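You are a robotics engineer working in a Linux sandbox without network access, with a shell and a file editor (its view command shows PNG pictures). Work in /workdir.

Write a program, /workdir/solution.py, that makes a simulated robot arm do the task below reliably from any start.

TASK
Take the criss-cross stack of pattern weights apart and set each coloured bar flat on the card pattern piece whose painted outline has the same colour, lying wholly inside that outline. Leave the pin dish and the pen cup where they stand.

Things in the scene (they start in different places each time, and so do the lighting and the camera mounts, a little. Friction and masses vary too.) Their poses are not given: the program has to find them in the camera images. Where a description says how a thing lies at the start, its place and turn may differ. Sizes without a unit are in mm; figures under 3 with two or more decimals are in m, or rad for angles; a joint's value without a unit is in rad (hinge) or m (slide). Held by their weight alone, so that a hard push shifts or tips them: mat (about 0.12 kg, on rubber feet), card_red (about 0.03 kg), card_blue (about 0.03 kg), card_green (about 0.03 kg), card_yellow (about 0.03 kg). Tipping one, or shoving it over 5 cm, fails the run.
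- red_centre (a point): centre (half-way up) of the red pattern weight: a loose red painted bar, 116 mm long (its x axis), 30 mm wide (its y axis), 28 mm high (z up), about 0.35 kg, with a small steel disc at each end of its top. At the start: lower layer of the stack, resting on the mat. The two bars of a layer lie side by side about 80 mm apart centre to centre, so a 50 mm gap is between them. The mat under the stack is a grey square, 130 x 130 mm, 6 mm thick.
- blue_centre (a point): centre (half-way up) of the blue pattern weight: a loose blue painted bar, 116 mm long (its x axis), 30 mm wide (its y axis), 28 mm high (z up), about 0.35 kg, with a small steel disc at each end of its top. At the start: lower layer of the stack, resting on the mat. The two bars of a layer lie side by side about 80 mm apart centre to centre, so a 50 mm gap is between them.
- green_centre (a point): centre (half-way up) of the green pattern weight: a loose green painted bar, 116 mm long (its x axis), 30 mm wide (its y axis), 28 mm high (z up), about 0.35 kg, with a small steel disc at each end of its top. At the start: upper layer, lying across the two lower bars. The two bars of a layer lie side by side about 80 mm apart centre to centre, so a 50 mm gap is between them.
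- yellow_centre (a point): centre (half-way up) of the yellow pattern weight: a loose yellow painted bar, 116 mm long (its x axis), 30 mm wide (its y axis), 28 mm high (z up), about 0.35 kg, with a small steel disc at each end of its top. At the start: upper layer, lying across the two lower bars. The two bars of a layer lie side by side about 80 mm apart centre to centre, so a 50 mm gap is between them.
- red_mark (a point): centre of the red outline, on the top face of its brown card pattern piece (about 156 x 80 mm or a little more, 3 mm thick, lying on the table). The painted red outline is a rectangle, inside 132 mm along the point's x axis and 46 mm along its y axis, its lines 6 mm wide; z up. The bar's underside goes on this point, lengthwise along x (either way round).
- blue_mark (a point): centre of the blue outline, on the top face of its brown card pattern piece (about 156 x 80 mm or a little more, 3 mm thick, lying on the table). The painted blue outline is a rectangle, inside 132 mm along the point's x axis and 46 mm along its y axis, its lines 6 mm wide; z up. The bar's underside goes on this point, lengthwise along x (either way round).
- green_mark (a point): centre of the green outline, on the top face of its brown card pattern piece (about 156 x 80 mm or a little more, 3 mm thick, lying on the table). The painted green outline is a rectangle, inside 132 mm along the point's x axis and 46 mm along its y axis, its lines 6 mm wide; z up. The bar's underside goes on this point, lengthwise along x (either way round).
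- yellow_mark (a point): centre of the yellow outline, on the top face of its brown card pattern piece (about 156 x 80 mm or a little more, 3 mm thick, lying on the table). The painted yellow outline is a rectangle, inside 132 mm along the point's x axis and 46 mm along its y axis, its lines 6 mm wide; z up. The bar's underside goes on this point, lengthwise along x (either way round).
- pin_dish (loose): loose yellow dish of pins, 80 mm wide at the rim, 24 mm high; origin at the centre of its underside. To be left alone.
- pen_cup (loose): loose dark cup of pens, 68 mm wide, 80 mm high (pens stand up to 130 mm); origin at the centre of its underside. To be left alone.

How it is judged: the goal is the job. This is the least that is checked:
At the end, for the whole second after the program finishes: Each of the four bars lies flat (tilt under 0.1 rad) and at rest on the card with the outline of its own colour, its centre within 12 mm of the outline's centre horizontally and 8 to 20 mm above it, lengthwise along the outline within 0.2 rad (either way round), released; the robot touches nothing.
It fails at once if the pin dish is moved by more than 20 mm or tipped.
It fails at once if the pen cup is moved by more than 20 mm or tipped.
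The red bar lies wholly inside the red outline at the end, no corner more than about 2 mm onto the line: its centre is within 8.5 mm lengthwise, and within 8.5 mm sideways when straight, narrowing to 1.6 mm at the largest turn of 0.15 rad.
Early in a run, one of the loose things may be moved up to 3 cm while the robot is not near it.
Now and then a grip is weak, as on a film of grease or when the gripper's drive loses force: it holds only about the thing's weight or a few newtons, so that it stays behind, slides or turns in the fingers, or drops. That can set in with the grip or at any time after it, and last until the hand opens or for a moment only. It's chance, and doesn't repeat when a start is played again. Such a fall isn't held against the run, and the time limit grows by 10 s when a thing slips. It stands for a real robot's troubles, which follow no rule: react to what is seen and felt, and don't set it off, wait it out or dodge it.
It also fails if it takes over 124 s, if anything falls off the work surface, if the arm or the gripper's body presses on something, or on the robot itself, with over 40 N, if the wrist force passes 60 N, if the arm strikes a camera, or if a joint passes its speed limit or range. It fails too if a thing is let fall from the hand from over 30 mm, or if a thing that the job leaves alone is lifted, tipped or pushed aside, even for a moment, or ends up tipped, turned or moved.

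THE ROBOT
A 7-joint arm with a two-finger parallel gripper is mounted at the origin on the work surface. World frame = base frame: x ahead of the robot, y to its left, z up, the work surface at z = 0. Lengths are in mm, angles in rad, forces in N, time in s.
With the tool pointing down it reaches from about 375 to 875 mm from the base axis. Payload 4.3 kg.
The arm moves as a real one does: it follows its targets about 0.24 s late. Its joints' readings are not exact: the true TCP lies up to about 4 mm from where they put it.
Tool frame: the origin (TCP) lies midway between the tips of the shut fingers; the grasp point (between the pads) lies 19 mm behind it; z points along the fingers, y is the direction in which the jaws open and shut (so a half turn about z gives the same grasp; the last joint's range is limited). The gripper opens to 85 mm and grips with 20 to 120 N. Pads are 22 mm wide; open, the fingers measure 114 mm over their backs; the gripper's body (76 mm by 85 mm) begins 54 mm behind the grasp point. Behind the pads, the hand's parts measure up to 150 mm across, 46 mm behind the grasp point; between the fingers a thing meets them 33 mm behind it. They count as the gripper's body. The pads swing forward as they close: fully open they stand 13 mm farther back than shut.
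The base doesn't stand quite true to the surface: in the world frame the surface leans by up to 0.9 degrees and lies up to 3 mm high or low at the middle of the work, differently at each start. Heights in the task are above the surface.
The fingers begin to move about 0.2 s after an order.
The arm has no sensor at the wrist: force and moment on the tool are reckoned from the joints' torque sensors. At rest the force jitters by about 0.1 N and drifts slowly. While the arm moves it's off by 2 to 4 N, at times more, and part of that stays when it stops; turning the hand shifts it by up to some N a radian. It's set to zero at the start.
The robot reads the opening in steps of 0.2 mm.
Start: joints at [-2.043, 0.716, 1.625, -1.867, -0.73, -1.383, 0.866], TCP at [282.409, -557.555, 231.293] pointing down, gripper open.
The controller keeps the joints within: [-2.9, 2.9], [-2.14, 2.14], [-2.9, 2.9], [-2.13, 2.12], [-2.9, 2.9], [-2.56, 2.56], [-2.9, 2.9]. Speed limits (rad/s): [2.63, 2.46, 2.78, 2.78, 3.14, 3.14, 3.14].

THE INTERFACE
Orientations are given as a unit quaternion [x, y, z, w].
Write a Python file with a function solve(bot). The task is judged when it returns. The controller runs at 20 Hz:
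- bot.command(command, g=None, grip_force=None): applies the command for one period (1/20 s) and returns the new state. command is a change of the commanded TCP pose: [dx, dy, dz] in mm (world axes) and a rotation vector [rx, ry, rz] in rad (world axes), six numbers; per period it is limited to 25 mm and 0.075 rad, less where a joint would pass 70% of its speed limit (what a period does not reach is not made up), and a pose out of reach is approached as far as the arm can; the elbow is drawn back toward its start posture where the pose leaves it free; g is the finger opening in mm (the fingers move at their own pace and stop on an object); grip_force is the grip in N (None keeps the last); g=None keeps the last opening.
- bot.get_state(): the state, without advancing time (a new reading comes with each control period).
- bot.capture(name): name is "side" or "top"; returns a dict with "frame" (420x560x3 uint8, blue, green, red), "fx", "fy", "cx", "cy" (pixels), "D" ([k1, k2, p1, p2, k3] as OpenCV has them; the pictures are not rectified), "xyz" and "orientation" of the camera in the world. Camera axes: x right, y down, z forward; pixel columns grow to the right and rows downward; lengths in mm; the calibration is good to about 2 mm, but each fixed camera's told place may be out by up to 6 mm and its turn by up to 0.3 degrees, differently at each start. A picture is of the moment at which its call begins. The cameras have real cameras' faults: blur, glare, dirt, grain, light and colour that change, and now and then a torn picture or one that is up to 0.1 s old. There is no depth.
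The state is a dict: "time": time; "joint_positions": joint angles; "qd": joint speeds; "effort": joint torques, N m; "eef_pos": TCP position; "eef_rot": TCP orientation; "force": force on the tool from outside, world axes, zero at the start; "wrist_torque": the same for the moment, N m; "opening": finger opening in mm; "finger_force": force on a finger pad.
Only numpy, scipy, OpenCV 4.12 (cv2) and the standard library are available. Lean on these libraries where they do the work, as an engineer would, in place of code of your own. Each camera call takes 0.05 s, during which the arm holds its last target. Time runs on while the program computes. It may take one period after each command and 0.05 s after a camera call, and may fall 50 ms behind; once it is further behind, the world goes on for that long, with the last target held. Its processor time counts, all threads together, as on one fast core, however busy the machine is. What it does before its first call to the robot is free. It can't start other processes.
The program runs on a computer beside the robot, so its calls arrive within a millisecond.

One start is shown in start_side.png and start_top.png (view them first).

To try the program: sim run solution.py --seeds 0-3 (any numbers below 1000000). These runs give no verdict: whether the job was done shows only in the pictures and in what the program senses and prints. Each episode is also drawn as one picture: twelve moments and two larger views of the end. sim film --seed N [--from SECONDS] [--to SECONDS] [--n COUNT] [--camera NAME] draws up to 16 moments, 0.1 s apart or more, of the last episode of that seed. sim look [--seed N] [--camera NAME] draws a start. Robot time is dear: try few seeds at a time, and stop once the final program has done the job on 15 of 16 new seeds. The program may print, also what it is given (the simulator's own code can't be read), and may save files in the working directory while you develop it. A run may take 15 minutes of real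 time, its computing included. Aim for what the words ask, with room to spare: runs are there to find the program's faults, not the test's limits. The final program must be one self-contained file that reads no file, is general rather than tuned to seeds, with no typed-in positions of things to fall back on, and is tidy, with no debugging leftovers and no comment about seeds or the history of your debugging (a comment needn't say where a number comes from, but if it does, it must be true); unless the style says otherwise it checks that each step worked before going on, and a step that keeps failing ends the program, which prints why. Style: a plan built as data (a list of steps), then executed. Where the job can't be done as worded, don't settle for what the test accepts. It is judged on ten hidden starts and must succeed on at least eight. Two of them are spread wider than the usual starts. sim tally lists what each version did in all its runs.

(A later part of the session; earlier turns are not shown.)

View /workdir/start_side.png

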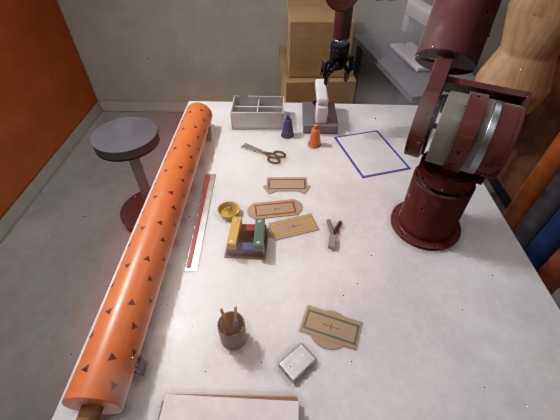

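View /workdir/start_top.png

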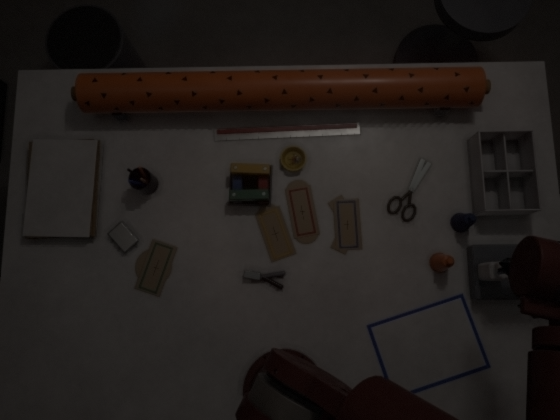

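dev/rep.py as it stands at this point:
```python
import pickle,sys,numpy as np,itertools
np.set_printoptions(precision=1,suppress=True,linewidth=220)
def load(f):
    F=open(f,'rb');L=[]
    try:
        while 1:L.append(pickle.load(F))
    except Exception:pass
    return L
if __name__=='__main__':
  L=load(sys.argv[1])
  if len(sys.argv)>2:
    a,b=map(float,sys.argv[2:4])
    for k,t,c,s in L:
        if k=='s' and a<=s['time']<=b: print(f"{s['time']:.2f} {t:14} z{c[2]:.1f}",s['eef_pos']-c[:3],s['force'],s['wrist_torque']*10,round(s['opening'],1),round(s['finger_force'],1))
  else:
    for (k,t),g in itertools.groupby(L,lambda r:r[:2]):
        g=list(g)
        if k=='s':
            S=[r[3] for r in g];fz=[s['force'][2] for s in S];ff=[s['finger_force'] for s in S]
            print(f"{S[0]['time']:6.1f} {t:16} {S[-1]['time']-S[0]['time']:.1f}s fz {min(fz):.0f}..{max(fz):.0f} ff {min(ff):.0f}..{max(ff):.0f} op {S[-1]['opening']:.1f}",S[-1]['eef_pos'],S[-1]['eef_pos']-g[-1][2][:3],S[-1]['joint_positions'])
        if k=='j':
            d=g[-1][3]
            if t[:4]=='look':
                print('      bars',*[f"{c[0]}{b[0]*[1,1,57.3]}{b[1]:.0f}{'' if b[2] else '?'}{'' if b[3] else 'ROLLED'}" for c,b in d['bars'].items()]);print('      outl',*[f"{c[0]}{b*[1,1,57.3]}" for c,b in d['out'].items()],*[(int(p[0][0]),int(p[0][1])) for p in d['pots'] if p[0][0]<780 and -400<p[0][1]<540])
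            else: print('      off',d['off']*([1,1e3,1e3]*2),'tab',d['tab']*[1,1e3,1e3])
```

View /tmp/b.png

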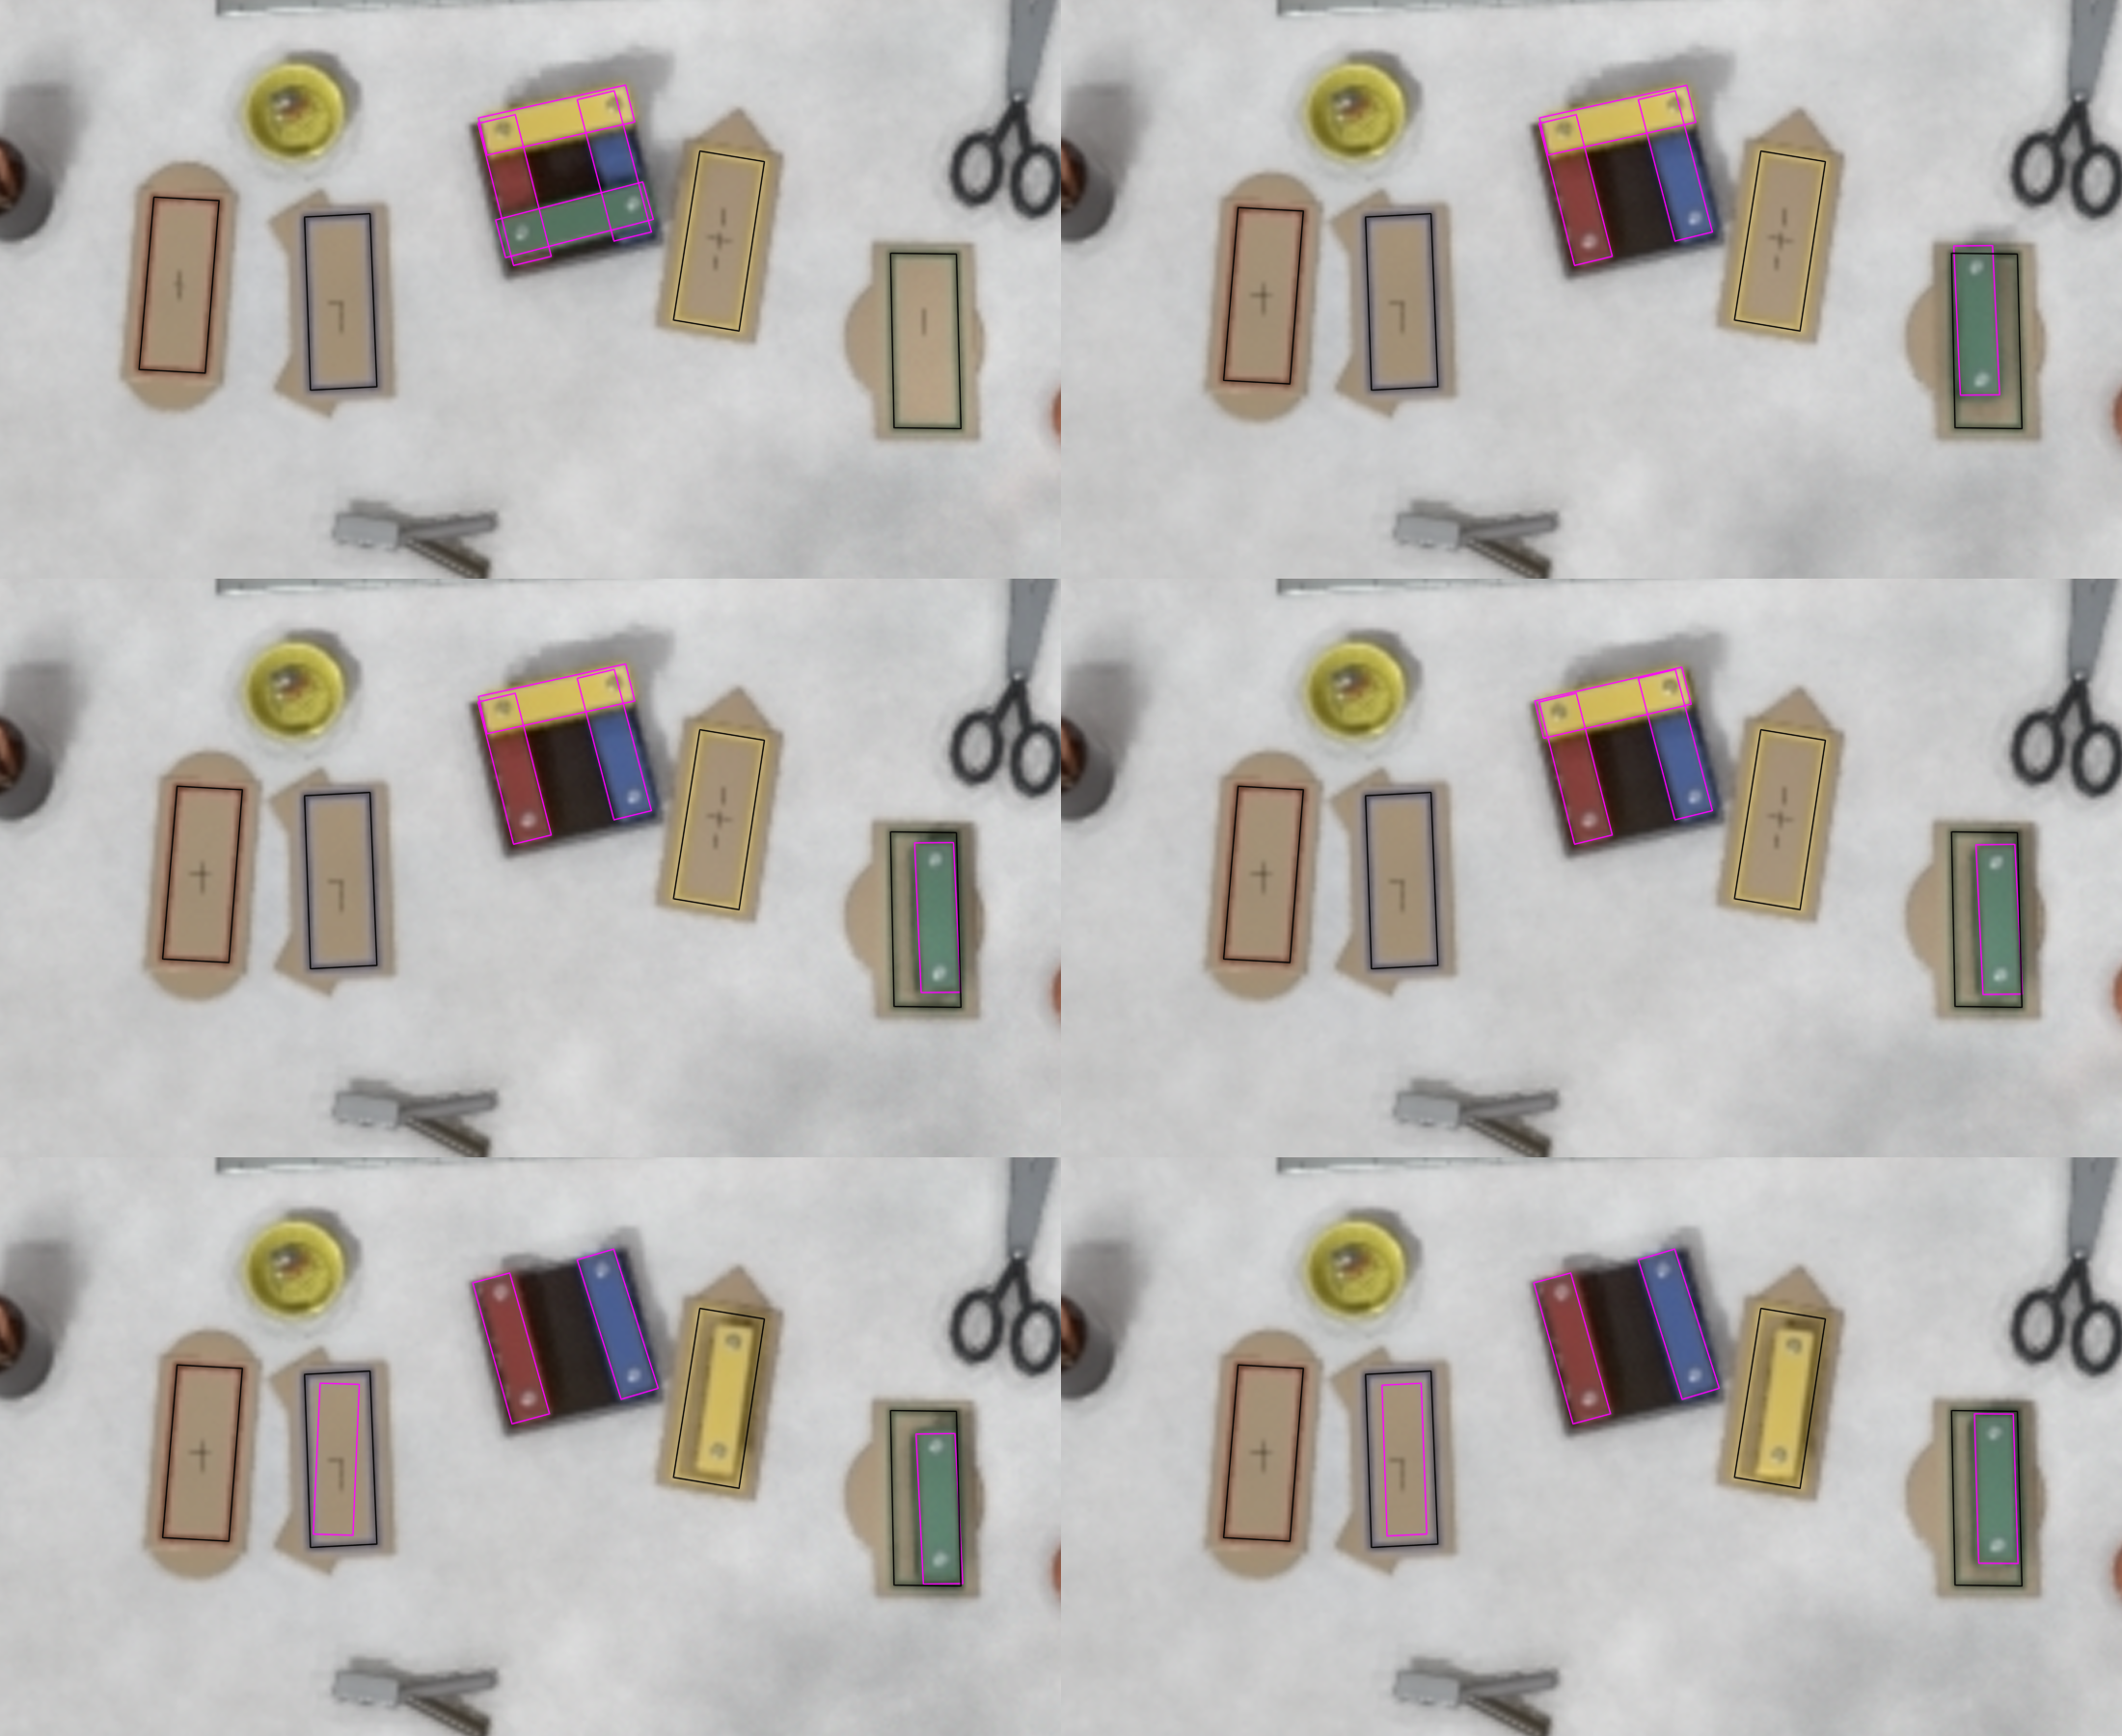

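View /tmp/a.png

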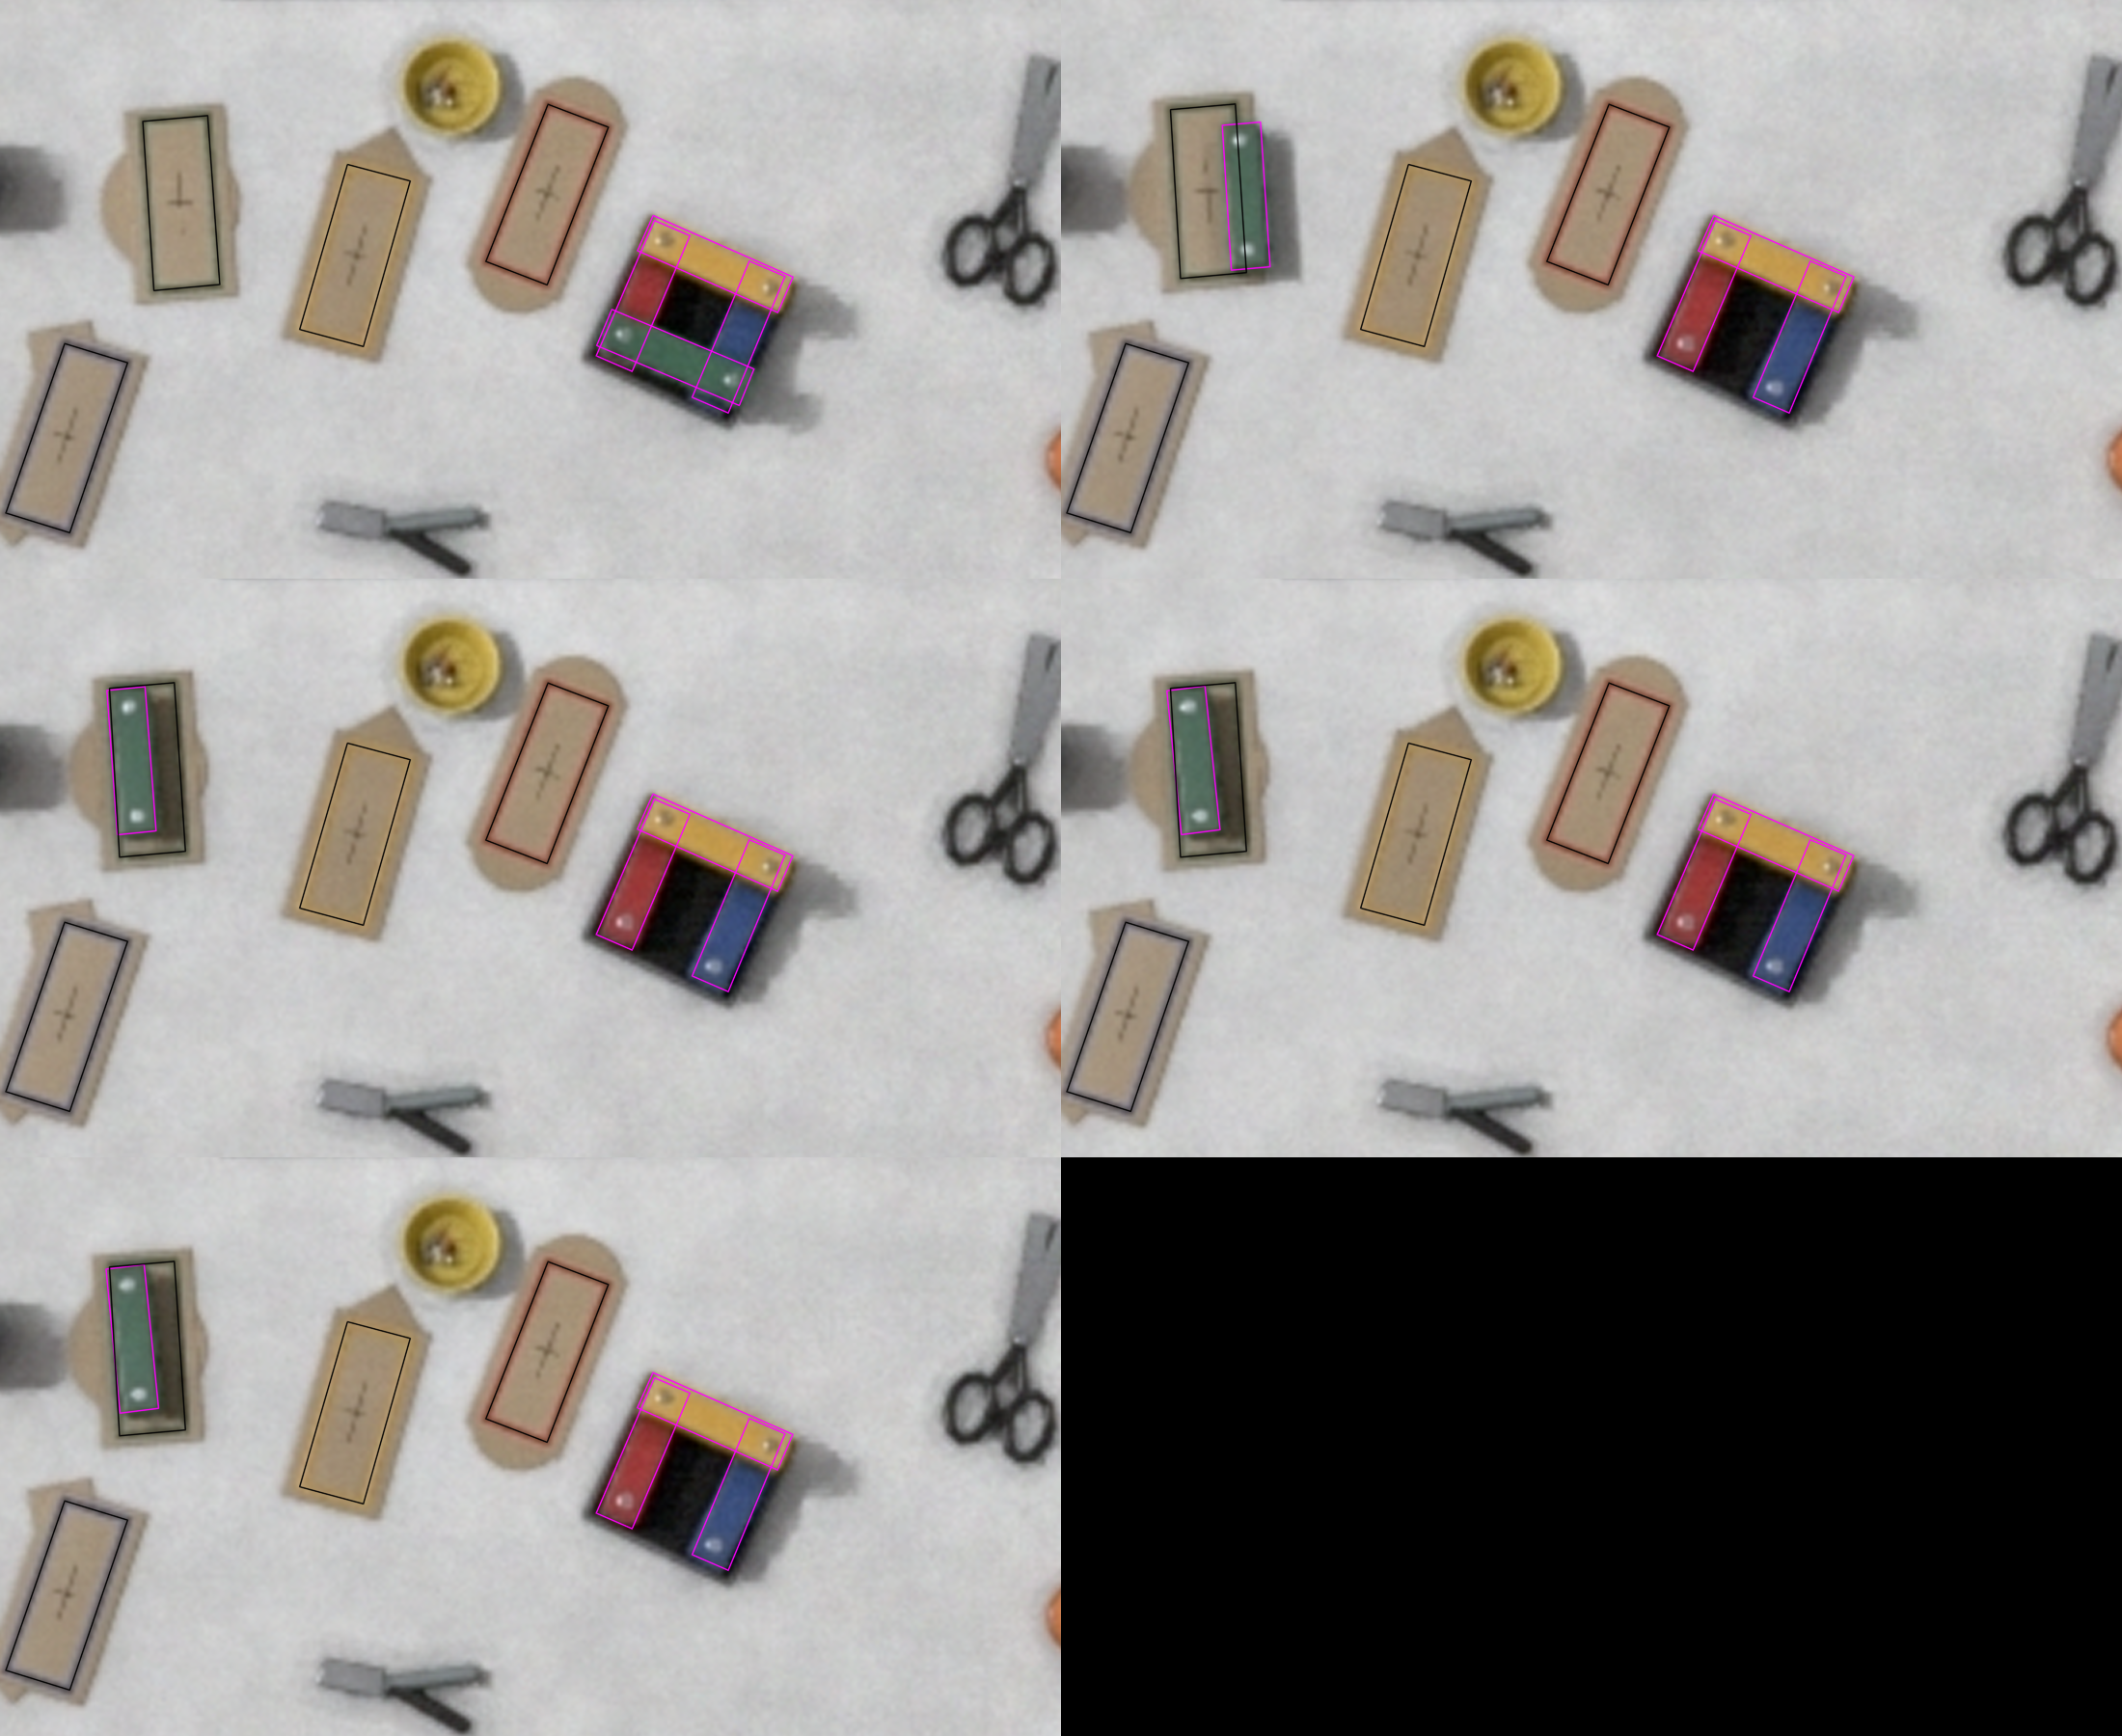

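```bash
cd /workdir; python3 - <<'E'
import sys;sys.path[:0]=['dev']
from rep import *
from scipy.spatial.transform import Rotation as R
for f,rs in (('data/r2182365_9621.pk',[(17,21.6),(32.6,34),(37.3,38.3)]),('data/r2182358_9618.pk',[(26.2,27.4),(40.2,41.1),(64.9,67.5)])):
  L=load(f)
  for a,b in rs:
    for n,(k,t,c,s) in enumerate(L):
        if k=='s' and a<=s['time']<=b and (b-a<2 or n%3==0):
            e=(R.from_quat(s['eef_rot'])*R.from_euler('xyz',[np.pi,0,c[3]]).inv()).as_rotvec()*57.3
            print(f"{s['time']:.2f} {t:14} z{c[2]:.1f}",s['eef_pos']-c[:3],e,s['force'],round(s['opening'],1),round(s['finger_force'],1),(s['joint_positions']*100).round().astype(int))
    print()
E
```

```text
17.00 carry:green    z92.1 [1.3 3.5 0.1] [ 0.4  0.1 -0.2] [-0.2  0.6 -5.7] 29.1 39.9 [  18   68   42 -169  -34  -84   63]
17.15 carry:green    z92.2 [ 0.1  0.4 -0. ] [ 0.4  0.1 -0. ] [-0.5  0.8 -5.9] 29.1 39.9 [  14   67   47 -171  -38  -85   67]
17.30 carry:green    z92.1 [0.7 2.2 0. ] [ 0.4  0.2 -0.1] [-0.2  0.9 -5.9] 29.1 39.9 [  10   67   52 -173  -41  -85   70]
17.45 carry:green    z92.1 [ 0.6  1.9 -0.1] [ 0.4  0.2 -0.1] [ 0.   1.9 -6.7] 29.1 39.9 [   7   67   57 -175  -45  -86   73]
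17.60 set_down:green z89.7 [-0.   0.3  2.2] [ 0.4  0.2 -0.1] [ 0.3  0.9 -5. ] 29.1 39.9 [   4   67   61 -177  -48  -86   76]
17.75 set_down:green z81.6 [ 0.1 -1.3  9.8] [0.3 0.  0.1] [ 0.3  2.2 -5.3] 29.1 39.9 [   0   67   66 -179  -51  -86   79]
17.90 set_down:green z72.6 [-0.3 -3.2 14.7] [ 0.1 -0.   0.1] [-0.3  2.1 -4. ] 29.1 39.9 [  -3   67   70 -181  -55  -86   82]
18.05 set_down:green z63.6 [-2.1 -5.5 13.6] [-0.2  0.3  0.1] [-0.2  1.1 -3.7] 29.1 39.9 [  -5   69   73 -182  -59  -86   85]
18.20 set_down:green z54.6 [-2.2 -4.5 12.2] [0.  0.3 0.1] [ 0.2  2.4 -2.4] 29.1 39.9 [  -7   71   76 -184  -63  -85   89]
18.35 set_down:green z45.6 [-1.9 -4.1 12.7] [0.  0.3 0.2] [-0.2  2.3 -3.5] 29.1 39.9 [  -9   73   78 -185  -67  -85   92]
18.50 set_down:green z36.6 [-1.5 -3.9 13.3] [0.1 0.2 0.2] [-0.1  2.7 -4.5] 29.1 39.9 [ -10   74   79 -186  -70  -84   94]
18.65 set_down:green z27.6 [-1.4 -3.8 13.3] [0.1 0.2 0.2] [ 0.8 -0.3 -3.9] 29.1 39.9 [ -11   76   81 -187  -73  -84   97]
18.80 set_down:green z20.1 [-1.5 -3.7 11.7] [0.1 0.2 0.2] [ 0.1  2.9 -3.5] 29.1 39.9 [ -12   78   82 -188  -76  -83   99]
18.95 set_down:green z18.3 [-1.7 -3.8  5.4] [0.1 0.2 0.2] [-0.6  2.3 -4.7] 29.1 39.9 [ -13   80   83 -189  -79  -83  101]
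19.10 set_down:green z18.3 [-1.7 -3.2  1.1] [0.2 0.2 0.2] [-1.9  2.2 -4.9] 29.1 39.9 [ -13   81   84 -189  -81  -83  103]
19.25 set_down:green z18.1 [-0.6 -1.4  0.8] [0.4 0.  0.2] [-0.   2.3 -4.1] 29.1 39.9 [ -14   81   85 -190  -82  -83  104]
19.40 set_down:green z17.4 [-0.7 -2.7  1.4] [0.2 0.1 0.2] [ 0.3  0.8 -4.7] 29.1 39.9 [ -15   81   87 -190  -83  -84  105]
19.55 set_down:green z16.8 [-1.1 -3.1  1. ] [0.2 0.1 0.2] [-0.6  1.7 -5.2] 29.1 39.9 [ -16   82   88 -191  -85  -84  106]
19.70 set_down:green z16.1 [-1.4 -3.3  0.7] [0.2 0.2 0.2] [-1.1  1.3 -4.2] 29.1 39.9 [ -17   82   89 -191  -86  -85  107]
19.85 set_down:green z15.4 [-1.5 -3.3  0.7] [0.1 0.2 0.2] [-0.6  1.4 -4.7] 29.1 39.9 [ -18   83   90 -191  -86  -85  108]
20.00 set_down:green z14.7 [-1.5 -3.4  0.8] [0.1 0.2 0.2] [ 0.3  2.2 -5.8] 29.1 39.9 [ -18   83   91 -191  -87  -86  108]
20.15 set_down:green z14.1 [-1.5 -3.5  0.8] [0.1 0.2 0.2] [-0.8  1.3 -5.7] 29.1 39.9 [ -19   83   92 -192  -88  -86  109]
20.30 set_down:green z13.4 [-1.5 -3.5  0.7] [0.1 0.2 0.2] [-1.1  1.5 -5.8] 29.1 39.9 [ -20   84   93 -192  -89  -87  110]
20.45 set_down:green z12.7 [-1.5 -3.5  0.7] [0.1 0.2 0.2] [-0.5  1.1 -5.5] 29.1 39.9 [ -20   84   94 -192  -90  -87  110]
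20.60 set_down:green z12.0 [-1.5 -3.5  0.8] [0.1 0.2 0.2] [-0.1  1.2 -5.6] 29.1 39.9 [ -21   84   94 -192  -90  -87  111]
20.75 set_down:green z11.4 [-1.5 -3.5  0.8] [0.1 0.2 0.2] [-0.6  1.2 -5.4] 29.1 39.9 [ -21   85   95 -193  -91  -88  111]
20.90 set_down:green z10.7 [-1.4 -3.5  0.8] [0.1 0.2 0.2] [-0.3  0.8 -1.2] 29.1 40.4 [ -22   85   96 -193  -92  -88  112]
21.05 release:green  z12.3 [-1.3 -3.4 -1.3] [0.1 0.2 0.2] [0.  2.3 4.1] 29.1 41.1 [ -22   85   96 -193  -92  -88  112]
21.20 release:green  z12.3 [-1.4 -3.4 -0.8] [0.1 0.2 0.2] [-0.8  1.4 -1.3] 29.1 40.3 [ -22   86   97 -193  -93  -89  113]
21.35 release:green  z12.3 [-1.4 -3.4 -0.3] [0.1 0.2 0.2] [-0.4  2.2 -1.1] 45.9 0.0 [ -23   86   98 -193  -93  -89  113]
21.50 release:green  z20.6 [-1.5 -3.5 -8.3] [0.1 0.2 0.2] [-0.2  2.2 -1. ] 45.9 0.0 [ -23   86   98 -193  -93  -90  113]

32.61 grasp:green    z25.4 [-0.3 -0.1  0.8] [0.1 0.2 0. ] [-2.   0.4  0.1] 50.0 0.0 [ -43  101  134 -199 -111 -117  129]
32.66 grasp:green    z25.2 [-0.3 -0.1  0.8] [0.1 0.2 0. ] [-1.4  0.7 -0.2] 50.0 0.0 [ -43  101  134 -199 -111 -117  129]
32.71 grasp:green    z25.0 [-0.3 -0.1  0.8] [0.1 0.2 0. ] [-1.6  1.2  0.4] 50.0 0.0 [ -43  101  134 -199 -111 -117  129]
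32.76 grasp:green    z24.7 [-0.3 -0.1  0.8] [0.1 0.2 0. ] [-1.7  1.2  0.6] 50.0 0.0 [ -43  101  134 -199 -111 -117  129]
32.81 grasp:green    z24.5 [-0.2 -0.1  0.9] [0.1 0.2 0. ] [-1.1  1.   0.1] 50.0 0.0 [ -43  101  134 -199 -111 -117  129]
32.86 grasp:green    z24.3 [-0.2 -0.   0.9] [0.1 0.2 0. ] [-1.   1.8  0.5] 50.0 0.0 [ -43  101  134 -199 -111 -117  129]
32.91 grasp:green    z24.0 [-0.2 -0.   1. ] [0.1 0.2 0. ] [-1.   1.5  0.6] 50.0 0.0 [ -43  101  134 -199 -111 -117  129]
32.96 grasp:green    z22.9 [-0.2 -0.   1.9] [0.1 0.2 0. ] [-1.1  1.6  0.5] 50.0 0.0 [ -43  101  134 -199 -111 -117  129]
33.01 grasp:green    z20.9 [-0.2 -0.   3.5] [0.1 0.2 0. ] [-0.9  1.4  0.5] 50.0 0.0 [ -43  101  134 -199 -111 -117  129]
33.06 grasp:green    z18.7 [-0.1 -0.   5.4] [0.1 0.2 0. ] [-0.7  1.4  1.9] 50.0 0.0 [ -43  101  134 -199 -111 -116  129]
33.11 grasp:green    z16.4 [0. 0. 7.] [0.1 0.1 0. ] [-1.2  0.8  0.6] 50.0 0.0 [ -43  101  134 -199 -111 -116  129]
33.16 grasp:green    z14.2 [0.2 0.  8.2] [ 0.1  0.1 -0. ] [-1.9  0.9  0.1] 50.0 0.0 [ -43  101  134 -199 -112 -116  129]
33.21 grasp:green    z12.4 [0.4 0.  8.6] [ 0.1  0.1 -0. ] [-0.7  0.2  0.2] 50.0 0.0 [ -43  102  133 -199 -112 -116  129]
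33.26 grasp:green    z11.3 [ 0.4 -0.   7.8] [ 0.1  0.1 -0. ] [-1.   0.   0.5] 50.0 0.0 [ -43  102  133 -199 -112 -116  129]
33.31 grasp:green    z11.0 [ 0.3 -0.1  6.1] [ 0.1  0.1 -0. ] [-0.3  1.1  0.3] 50.0 0.0 [ -43  102  133 -199 -113 -116  129]
33.36 grasp:green    z11.0 [ 0.1 -0.2  4.1] [ 0.1  0.2 -0. ] [-0.8  1.7  0. ] 50.0 0.0 [ -43  103  133 -199 -113 -116  130]
33.41 grasp:green    z11.0 [-0.1 -0.2  2.4] [ 0.1  0.2 -0. ] [-0.7  1.5 -2.2] 50.0 0.0 [ -43  103  132 -199 -113 -116  130]
33.46 grasp:green    z11.0 [-0.3 -0.1  1.2] [ 0.1  0.3 -0. ] [-0.5  1.4 -1.1] 50.0 0.0 [ -42  103  132 -199 -113 -116  130]
33.51 grasp:green    z11.0 [-0.4  0.   0.5] [ 0.1  0.3 -0. ] [-0.4  2.  -0.8] 50.0 0.0 [ -42  103  132 -199 -113 -116  130]
33.56 grasp:green    z11.0 [-0.3  0.2  0.3] [ 0.2  0.2 -0. ] [-1.3  2.2 -0.3] 50.0 0.0 [ -42  103  132 -199 -114 -115  130]
33.61 grasp:green    z11.0 [-0.3  0.3  0.2] [ 0.2  0.2 -0. ] [-0.8  2.1  0.5] 50.0 0.0 [ -42  103  132 -199 -114 -115  130]
33.66 grasp:green    z11.0 [-0.3  0.2  0.2] [0.1 0.2 0. ] [ 0.5 -7.7  4.6] 44.1 2.3 [ -42  103  132 -199 -114 -115  130]
33.71 grasp:green    z11.0 [-0.3  0.2  0.1] [0.1 0.2 0. ] [-0.6  1.   1.1] 36.7 0.1 [ -42  103  132 -199 -114 -115  130]
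33.76 grasp:green    z11.0 [-0.3  0.1  0.1] [0.1 0.2 0. ] [-5.8  5.9 35.6] 29.3 25.9 [ -42  103  132 -199 -114 -115  130]
33.81 grasp:green    z11.0 [-0.2  0.2  0.2] [0.1 0.2 0. ] [-6.6  1.  31.5] 29.3 38.9 [ -42  103  132 -199 -114 -115  130]
33.86 lift:green     z11.3 [-0.1  0.2 -0.1] [0.1 0.2 0. ] [-7.8 -0.  33.4] 29.3 39.1 [ -42  103  132 -199 -114 -115  130]
33.91 lift:green     z12.6 [-0.1  0.2 -1.4] [0.1 0.2 0. ] [-7.8 -0.1 33.1] 29.3 39.1 [ -42  103  132 -199 -114 -115  130]
33.96 lift:green     z15.3 [-0.1  0.2 -4.1] [0.1 0.2 0. ] [-7.8 -0.1 33.1] 29.3 39.1 [ -42  103  132 -199 -114 -115  130]

37.31 set_down:green z12.1 [-0.2 -0.1  0.9] [0.1 0.2 0. ] [ 0.6  2.7 -3.6] 29.1 39.8 [ -36  106  132 -192 -113 -119  130]
37.36 set_down:green z11.9 [-0.2 -0.1  0.9] [0.1 0.2 0. ] [ 0.6  3.  -3.4] 29.1 39.8 [ -36  106  132 -192 -113 -119  130]
37.41 set_down:green z11.7 [-0.2 -0.   0.9] [0.1 0.2 0. ] [ 0.3  3.3 -3.4] 29.1 39.8 [ -36  106  132 -192 -113 -119  130]
37.46 set_down:green z11.4 [-0.2 -0.   0.9] [0.1 0.2 0. ] [ 0.3  3.2 -3.5] 29.1 39.8 [ -36  106  132 -192 -114 -119  130]
37.51 set_down:green z11.2 [-0.2 -0.   0.9] [0.1 0.2 0. ] [ 0.4  2.5 -3.5] 29.1 39.8 [ -36  106  132 -192 -114 -119  130]
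37.56 set_down:green z11.0 [-0.2 -0.   0.9] [0.1 0.2 0. ] [-0.2  2.7 -2.8] 29.1 39.8 [ -36  106  132 -192 -114 -119  130]
37.61 set_down:green z10.8 [-0.2 -0.   0.9] [0.1 0.2 0. ] [ 0.7  1.9 -1.7] 29.1 39.8 [ -36  106  132 -192 -114 -119  130]
37.66 set_down:green z10.5 [-0.1 -0.   1. ] [0.1 0.2 0. ] [-3.3 -0.8 20.9] 29.1 42.7 [ -36  106  132 -192 -114 -119  130]
37.71 set_down:green z12.5 [ 0.  0. -1.] [0.1 0.1 0. ] [-3.9 -0.4 24. ] 29.1 43.1 [ -36  106  132 -192 -114 -119  130]
37.76 release:green  z12.5 [ 0.1  0.1 -1. ] [0.1 0.1 0. ] [-3. -0. 21.] 29.1 42.8 [ -36  106  132 -192 -114 -119  130]
37.81 release:green  z12.5 [ 0.1  0.1 -1. ] [0.1 0.1 0. ] [-3.   0.  20.9] 29.1 42.8 [ -36  106  132 -192 -114 -119  130]
37.86 release:green  z12.5 [ 0.1  0.1 -1. ] [0.1 0.1 0. ] [-3. -0. 21.] 29.1 42.8 [ -36  106  132 -192 -114 -119  130]
37.91 release:green  z12.5 [ 0.1  0.1 -1. ] [0.1 0.1 0. ] [-3.1  0.  21.1] 29.1 42.8 [ -36  106  132 -192 -114 -119  130]
37.96 release:green  z12.5 [ 0.1  0.1 -1. ] [0.1 0.1 0. ] [0.9 1.2 1.6] 35.2 0.0 [ -36  106  132 -192 -114 -119  130]
38.01 release:green  z12.5 [ 0.1  0.1 -1. ] [0.1 0.1 0. ] [0.5 1.3 1.1] 42.3 0.0 [ -36  106  132 -192 -114 -119  130]
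38.06 release:green  z12.5 [ 0.1  0.1 -1.1] [0.1 0.1 0. ] [0.9 1.3 0.5] 45.9 0.0 [ -36  106  132 -192 -114 -119  130]
38.11 release:green  z13.3 [ 0.1  0.1 -1.8] [0.1 0.1 0. ] [0.9 0.8 0.5] 45.9 0.0 [ -36  106  132 -192 -114 -119  130]
38.16 release:green  z16.0 [ 0.1  0.1 -4.6] [0.1 0.1 0. ] [0.8 1.  0.5] 45.9 0.0 [ -36  106  132 -192 -114 -119  130]
38.21 release:green  z20.8 [ 0.1  0.1 -9.3] [0.1 0.1 0. ] [0.8 1.1 0.3] 45.9 0.0 [ -36  106  132 -192 -114 -119  130]
38.26 release:green  z26.3 [ -0.    0.1 -14.8] [0.1 0.1 0. ] [1.2 0.5 0.6] 45.9 0.0 [ -36  106  132 -192 -114 -119  130]

26.20 grasp:green    z9.5 [-0.4  0.1  2.5] [0.  0.1 0. ] [ 2.6  8.1 -0.6] 50.0 0.0 [-134   86  112 -211 -104  -91   42]
26.25 grasp:green    z9.5 [-0.5  0.3  1.4] [0.1 0.1 0. ] [ 3.5  7.  -0.8] 50.0 0.0 [-134   86  112 -211 -104  -91   42]
26.30 grasp:green    z9.5 [-0.4  0.5  0.7] [0.1 0.1 0. ] [ 3.7  5.7 -0.2] 50.0 0.0 [-134   86  112 -211 -105  -91   42]
26.35 grasp:green    z9.5 [-0.1  0.5  0.5] [0.1 0.  0. ] [ 4.   6.5 -0.3] 50.0 0.0 [-134   86  112 -211 -105  -91   42]
26.40 grasp:green    z9.5 [0.1 0.4 0.6] [0.1 0.  0. ] [ 3.5  6.2 -0.7] 50.0 0.0 [-134   86  112 -211 -105  -91   42]
26.45 grasp:green    z9.5 [0.2 0.3 0.6] [0. 0. 0.] [ 3.2  5.7 -0.3] 50.0 0.0 [-134   86  112 -211 -105  -91   42]
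26.50 grasp:green    z9.5 [0.3 0.2 0.6] [ 0. -0.  0.] [ 3.2  5.8 -1.1] 44.1 0.0 [-134   86  112 -211 -105  -91   42]
26.55 grasp:green    z9.5 [0.2 0.1 0.5] [ 0. -0.  0.] [ 3.4  5.2 -0.8] 36.7 0.0 [-134   86  112 -211 -105  -91   42]
26.60 grasp:green    z9.5 [ 0.2 -0.   0.5] [ 0. -0.  0.] [ 3.9 -3.6 32.5] 29.3 24.9 [-134   86  112 -211 -105  -91   42]
26.65 grasp:green    z9.5 [ 0.3 -0.1  0.6] [-0. -0.  0.] [-0.9 10.9 33.5] 29.3 39.0 [-134   86  112 -211 -105  -91   42]
26.70 lift:green     z9.8 [ 0.3 -0.1  0.3] [-0. -0.  0.] [-2.1 11.6 35.8] 29.3 39.3 [-134   86  112 -211 -105  -91   42]
26.75 lift:green     z11.0 [ 0.3 -0.1 -1. ] [-0. -0.  0.] [-2.1 11.5 35.5] 29.3 39.3 [-134   86  112 -211 -105  -91   42]
26.80 lift:green     z13.8 [ 0.3 -0.1 -3.7] [-0. -0.  0.] [-2.1 11.5 35.7] 29.3 39.3 [-134   86  112 -211 -105  -91   42]
26.85 lift:green     z18.0 [ 0.3 -0.1 -8. ] [-0. -0.  0.] [-2.  11.6 35.7] 29.3 39.3 [-134   86  112 -211 -105  -91   42]
26.90 lift:green     z23.2 [  0.3  -0.2 -13.1] [-0. -0.  0.] [ 3.8  9.  11. ] 29.1 38.5 [-134   86  112 -211 -105  -91   42]
26.95 lift:green     z28.7 [  0.2  -0.2 -18.1] [-0. -0.  0.] [ 2.6  5.3 -6.4] 29.1 39.9 [-134   86  112 -211 -105  -91   42]
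27.00 lift:green     z34.2 [  0.5   0.9 -22.1] [ 0.1 -0.   0.2] [ 2.9  6.9 -6.8] 29.1 39.9 [-134   86  112 -211 -104  -91   42]
27.05 lift:green     z39.7 [  0.6   2.3 -24.7] [ 0.2 -0.   0.2] [ 2.8  5.9 -4.8] 29.1 39.9 [-134   85  113 -211 -103  -91   41]
27.10 lift:green     z45.1 [  0.4   3.3 -25.6] [0.3 0.  0.2] [ 3.4  5.1 -5.5] 29.1 39.9 [-135   84  114 -211 -102  -91   41]
27.15 lift:green     z49.8 [  0.3   3.5 -24.7] [0.3 0.1 0.2] [ 2.5  5.2 -6.9] 29.1 39.9 [-135   83  115 -211 -100  -92   40]
27.20 lift:green     z53.2 [  0.6   3.1 -22.1] [0.2 0.1 0.3] [ 3.5  6.6 -5.7] 29.1 39.9 [-135   82  116 -211  -99  -93   39]
27.25 lift:green     z55.2 [  0.7   2.5 -18. ] [ 0.1 -0.   0.3] [ 2.9  6.5 -5.5] 29.1 39.9 [-136   81  117 -211  -98  -93   39]
27.30 lift:green     z55.9 [  0.4   1.8 -13.4] [-0.  -0.   0.3] [ 2.4  6.4 -5.5] 29.1 39.9 [-137   80  118 -211  -97  -94   38]
27.35 lift:green     z56.0 [-0.3  1.1 -9.2] [-0.1 -0.   0.2] [ 2.1  7.7 -3.5] 29.1 39.9 [-137   79  118 -211  -96  -94   38]
27.40 lift:green     z56.0 [-0.8  0.4 -5.9] [-0.2  0.   0.2] [ 1.8  7.9 -7. ] 28.9 45.0 [-137   79  119 -211  -95  -94   37]

40.20 grasp:yellow   z40.0 [-0.  -1.2  0.5] [-0.1  0.  -0.1] [-0.4 -0.4  1.4] 40.5 0.4 [ -84   91  122 -196 -101 -107  222]
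40.25 grasp:yellow   z40.0 [ 0.  -1.2  0.3] [-0.1  0.  -0.1] [0.5 0.3 1.9] 32.9 0.8 [ -84   91  122 -196 -101 -107  222]
40.30 grasp:yellow   z40.0 [ 0.  -1.1  0.3] [-0.1  0.  -0.1] [-5.4 -2.4 32.1] 29.1 39.5 [ -84   91  122 -196 -101 -107  222]
40.35 grasp:yellow   z40.0 [ 0.1 -1.1  0.3] [-0.1  0.  -0.1] [-7.2 -2.7 26.1] 29.1 38.9 [ -84   91  122 -196 -101 -107  222]
40.40 lift:yellow    z40.3 [ 0.3 -1.   0.1] [-0.1 -0.  -0. ] [-5.6 -2.  19.3] 29.1 38.0 [ -84   91  122 -196 -101 -107  222]
40.45 lift:yellow    z41.5 [ 0.3 -0.8 -1.2] [-0.1 -0.  -0. ] [-2.  -0.8  4.5] 29.1 41.1 [ -84   91  122 -196 -101 -107  222]
40.50 lift:yellow    z44.3 [ 0.3 -0.7 -4.1] [-0.1 -0.  -0. ] [-1.9 -1.1  4.8] 29.1 41.2 [ -84   91  122 -196 -101 -107  222]
40.55 lift:yellow    z48.5 [ 0.4 -0.4 -8.2] [-0. -0. -0.] [-1.5 -0.3 -0.9] 29.1 40.4 [ -84   91  122 -196 -101 -107  222]
40.60 lift:yellow    z53.6 [  0.8   0.3 -12.9] [ 0.  -0.1  0. ] [-0.8  0.5 -2.9] 29.1 39.8 [ -84   91  122 -196 -101 -107  222]
40.65 lift:yellow    z58.2 [  1.3   1.6 -16.8] [ 0.1 -0.1  0.1] [ 0.9  0.9 -1.8] 29.1 38.8 [ -84   91  123 -196 -101 -107  222]
40.70 lift:yellow    z61.6 [  1.    2.9 -18.4] [ 0.2 -0.1  0.2] [-0.1 -0.1 -4.3] 29.1 36.7 [ -84   90  123 -196 -100 -107  221]
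40.75 lift:yellow    z63.5 [ -0.2   3.8 -17.5] [0.2 0.1 0.3] [-0.6 -0.  -4.4] 29.1 33.4 [ -84   90  124 -196  -99 -108  221]
40.80 lift:yellow    z64.2 [ -1.1   4.1 -14.5] [0.2 0.2 0.3] [ 0.3  1.6 -3.2] 29.1 28.7 [ -85   90  124 -196  -98 -108  221]
40.85 lift:yellow    z64.3 [ -1.3   3.9 -10.5] [0.2 0.2 0.3] [-1.   1.4 -2.5] 28.9 28.8 [ -85   89  125 -196  -98 -109  221]
40.90 lift:yellow    z64.3 [-1.   3.  -6.7] [0.1 0.1 0.3] [ 0.8  0.9 -1.4] 27.3 34.0 [ -85   88  126 -196  -97 -109  220]
40.95 carry:yellow   z64.3 [-0.7  1.9 -3.8] [-0.  -0.   0.2] [ 0.3 -0.6  1.5] 19.5 0.0 [ -86   88  126 -196  -97 -109  220]
41.00 look:None      z64.6 [-0.7  0.8 -2.2] [-0.1 -0.1  0.2] [-0.5  0.4 -0.4] 11.4 0.0 [ -86   87  126 -196  -97 -109  220]
41.05 look:None      z65.9 [-0.9  0.1 -2.7] [-0.2 -0.   0.2] [-0.1  1.1 -0.2] 3.4 0.0 [ -86   87  126 -196  -97 -110  220]
41.10 look:None      z69.3 [-1.2 -0.4 -5.8] [-0.2  0.   0.1] [-0.6  0.8 -0.1] 0.0 0.0 [ -86   87  126 -196  -96 -110  220]

65.04 approach:green z230.9 [-0.9 -1.1  0.4] [-0.   0.  -0.3] [1.2 0.7 1.9] 45.9 0.0 [-194   58  138 -183  -60 -125   72]
65.19 approach:green z230.9 [-11.4  -9.8   0.4] [-0.   0.  -3.4] [ 1.1  0.1 -0.1] 50.0 0.0 [-194   59  139 -183  -61 -126   72]
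65.34 approach:green z230.9 [-32.3 -28.3   0.2] [ 0.  -0.  -9.6] [ 1.1  0.6 -0.3] 50.0 0.0 [-194   59  141 -184  -62 -126   71]
65.49 approach:green z230.8 [-45.5 -43.1   0.2] [  0.    0.  -13.9] [0.6 0.4 0.3] 50.0 0.0 [-193   60  146 -186  -62 -127   67]
65.64 approach:green z227.9 [-45.1 -49.2   3.2] [  0.   -0.  -15.3] [ 0.8  2.9 -1.1] 50.0 0.0 [-190   60  151 -189  -63 -127   61]
65.79 approach:green z217.6 [-41.3 -52.9  11.9] [  0.   -0.  -15.8] [2.6 2.1 0.2] 50.0 0.0 [-187   61  156 -193  -64 -128   53]
65.94 approach:green z201.5 [-37.6 -55.1  21.2] [ -0.1   0.1 -15.7] [ 3.7  2.7 -0.5] 50.0 0.0 [-182   63  161 -197  -66 -128   46]
66.09 approach:green z172.9 [-30.3 -47.2  36.7] [ -0.2   0.4 -13. ] [3.  3.5 0.7] 50.0 0.0 [-177   65  164 -201  -69 -127   40]
66.24 approach:green z123.1 [-14.1 -26.   64.6] [-0.3  0.1 -7. ] [2.5 4.3 1.1] 50.0 0.0 [-171   69  164 -206  -74 -124   36]
66.39 approach:green z73.2 [ 0.2 -7.2 75.5] [ 0.1 -0.4 -2. ] [3.6 6.  1.3] 50.0 0.0 [-163   72  155 -210  -80 -116   33]
66.54 approach:green z50.7 [-1.  -1.9 49.4] [ 0.3  0.2 -0.9] [ 5.8  8.2 -0.3] 50.0 0.0 [-152   73  135 -212  -85 -103   31]
66.69 approach:green z48.1 [-3.4 -1.5 20.8] [-0.1  0.6 -0.4] [ 2.6  5.4 -1.8] 50.0 0.0 [-144   74  121 -212  -89  -95   31]
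66.84 approach:green z48.1 [-0.5  1.9  8.2] [0.1 0.4 0.1] [ 2.2  6.5 -1.1] 50.0 0.0 [-141   75  117 -212  -91  -92   31]
66.99 approach:green z48.1 [0.7 1.3 4.8] [0.1 0.  0.1] [2.5 5.1 0.2] 50.0 0.0 [-141   75  115 -212  -92  -90   31]
67.14 approach:green z48.1 [-0.7 -0.4  3.3] [ 0.   0.1 -0.1] [2.2 6.3 1.6] 50.0 0.0 [-140   75  115 -212  -92  -90   31]
67.29 approach:green z48.1 [-0.6 -0.2  2.7] [ 0.   0.1 -0. ] [2.3 5.7 1.6] 50.0 0.0 [-140   75  114 -212  -92  -90   31]
67.44 approach:green z48.1 [-0.2  0.3  2.5] [0. 0. 0.] [ 2.2  5.1 -0.2] 50.0 0.0 [-140   75  114 -212  -92  -90   31]
```

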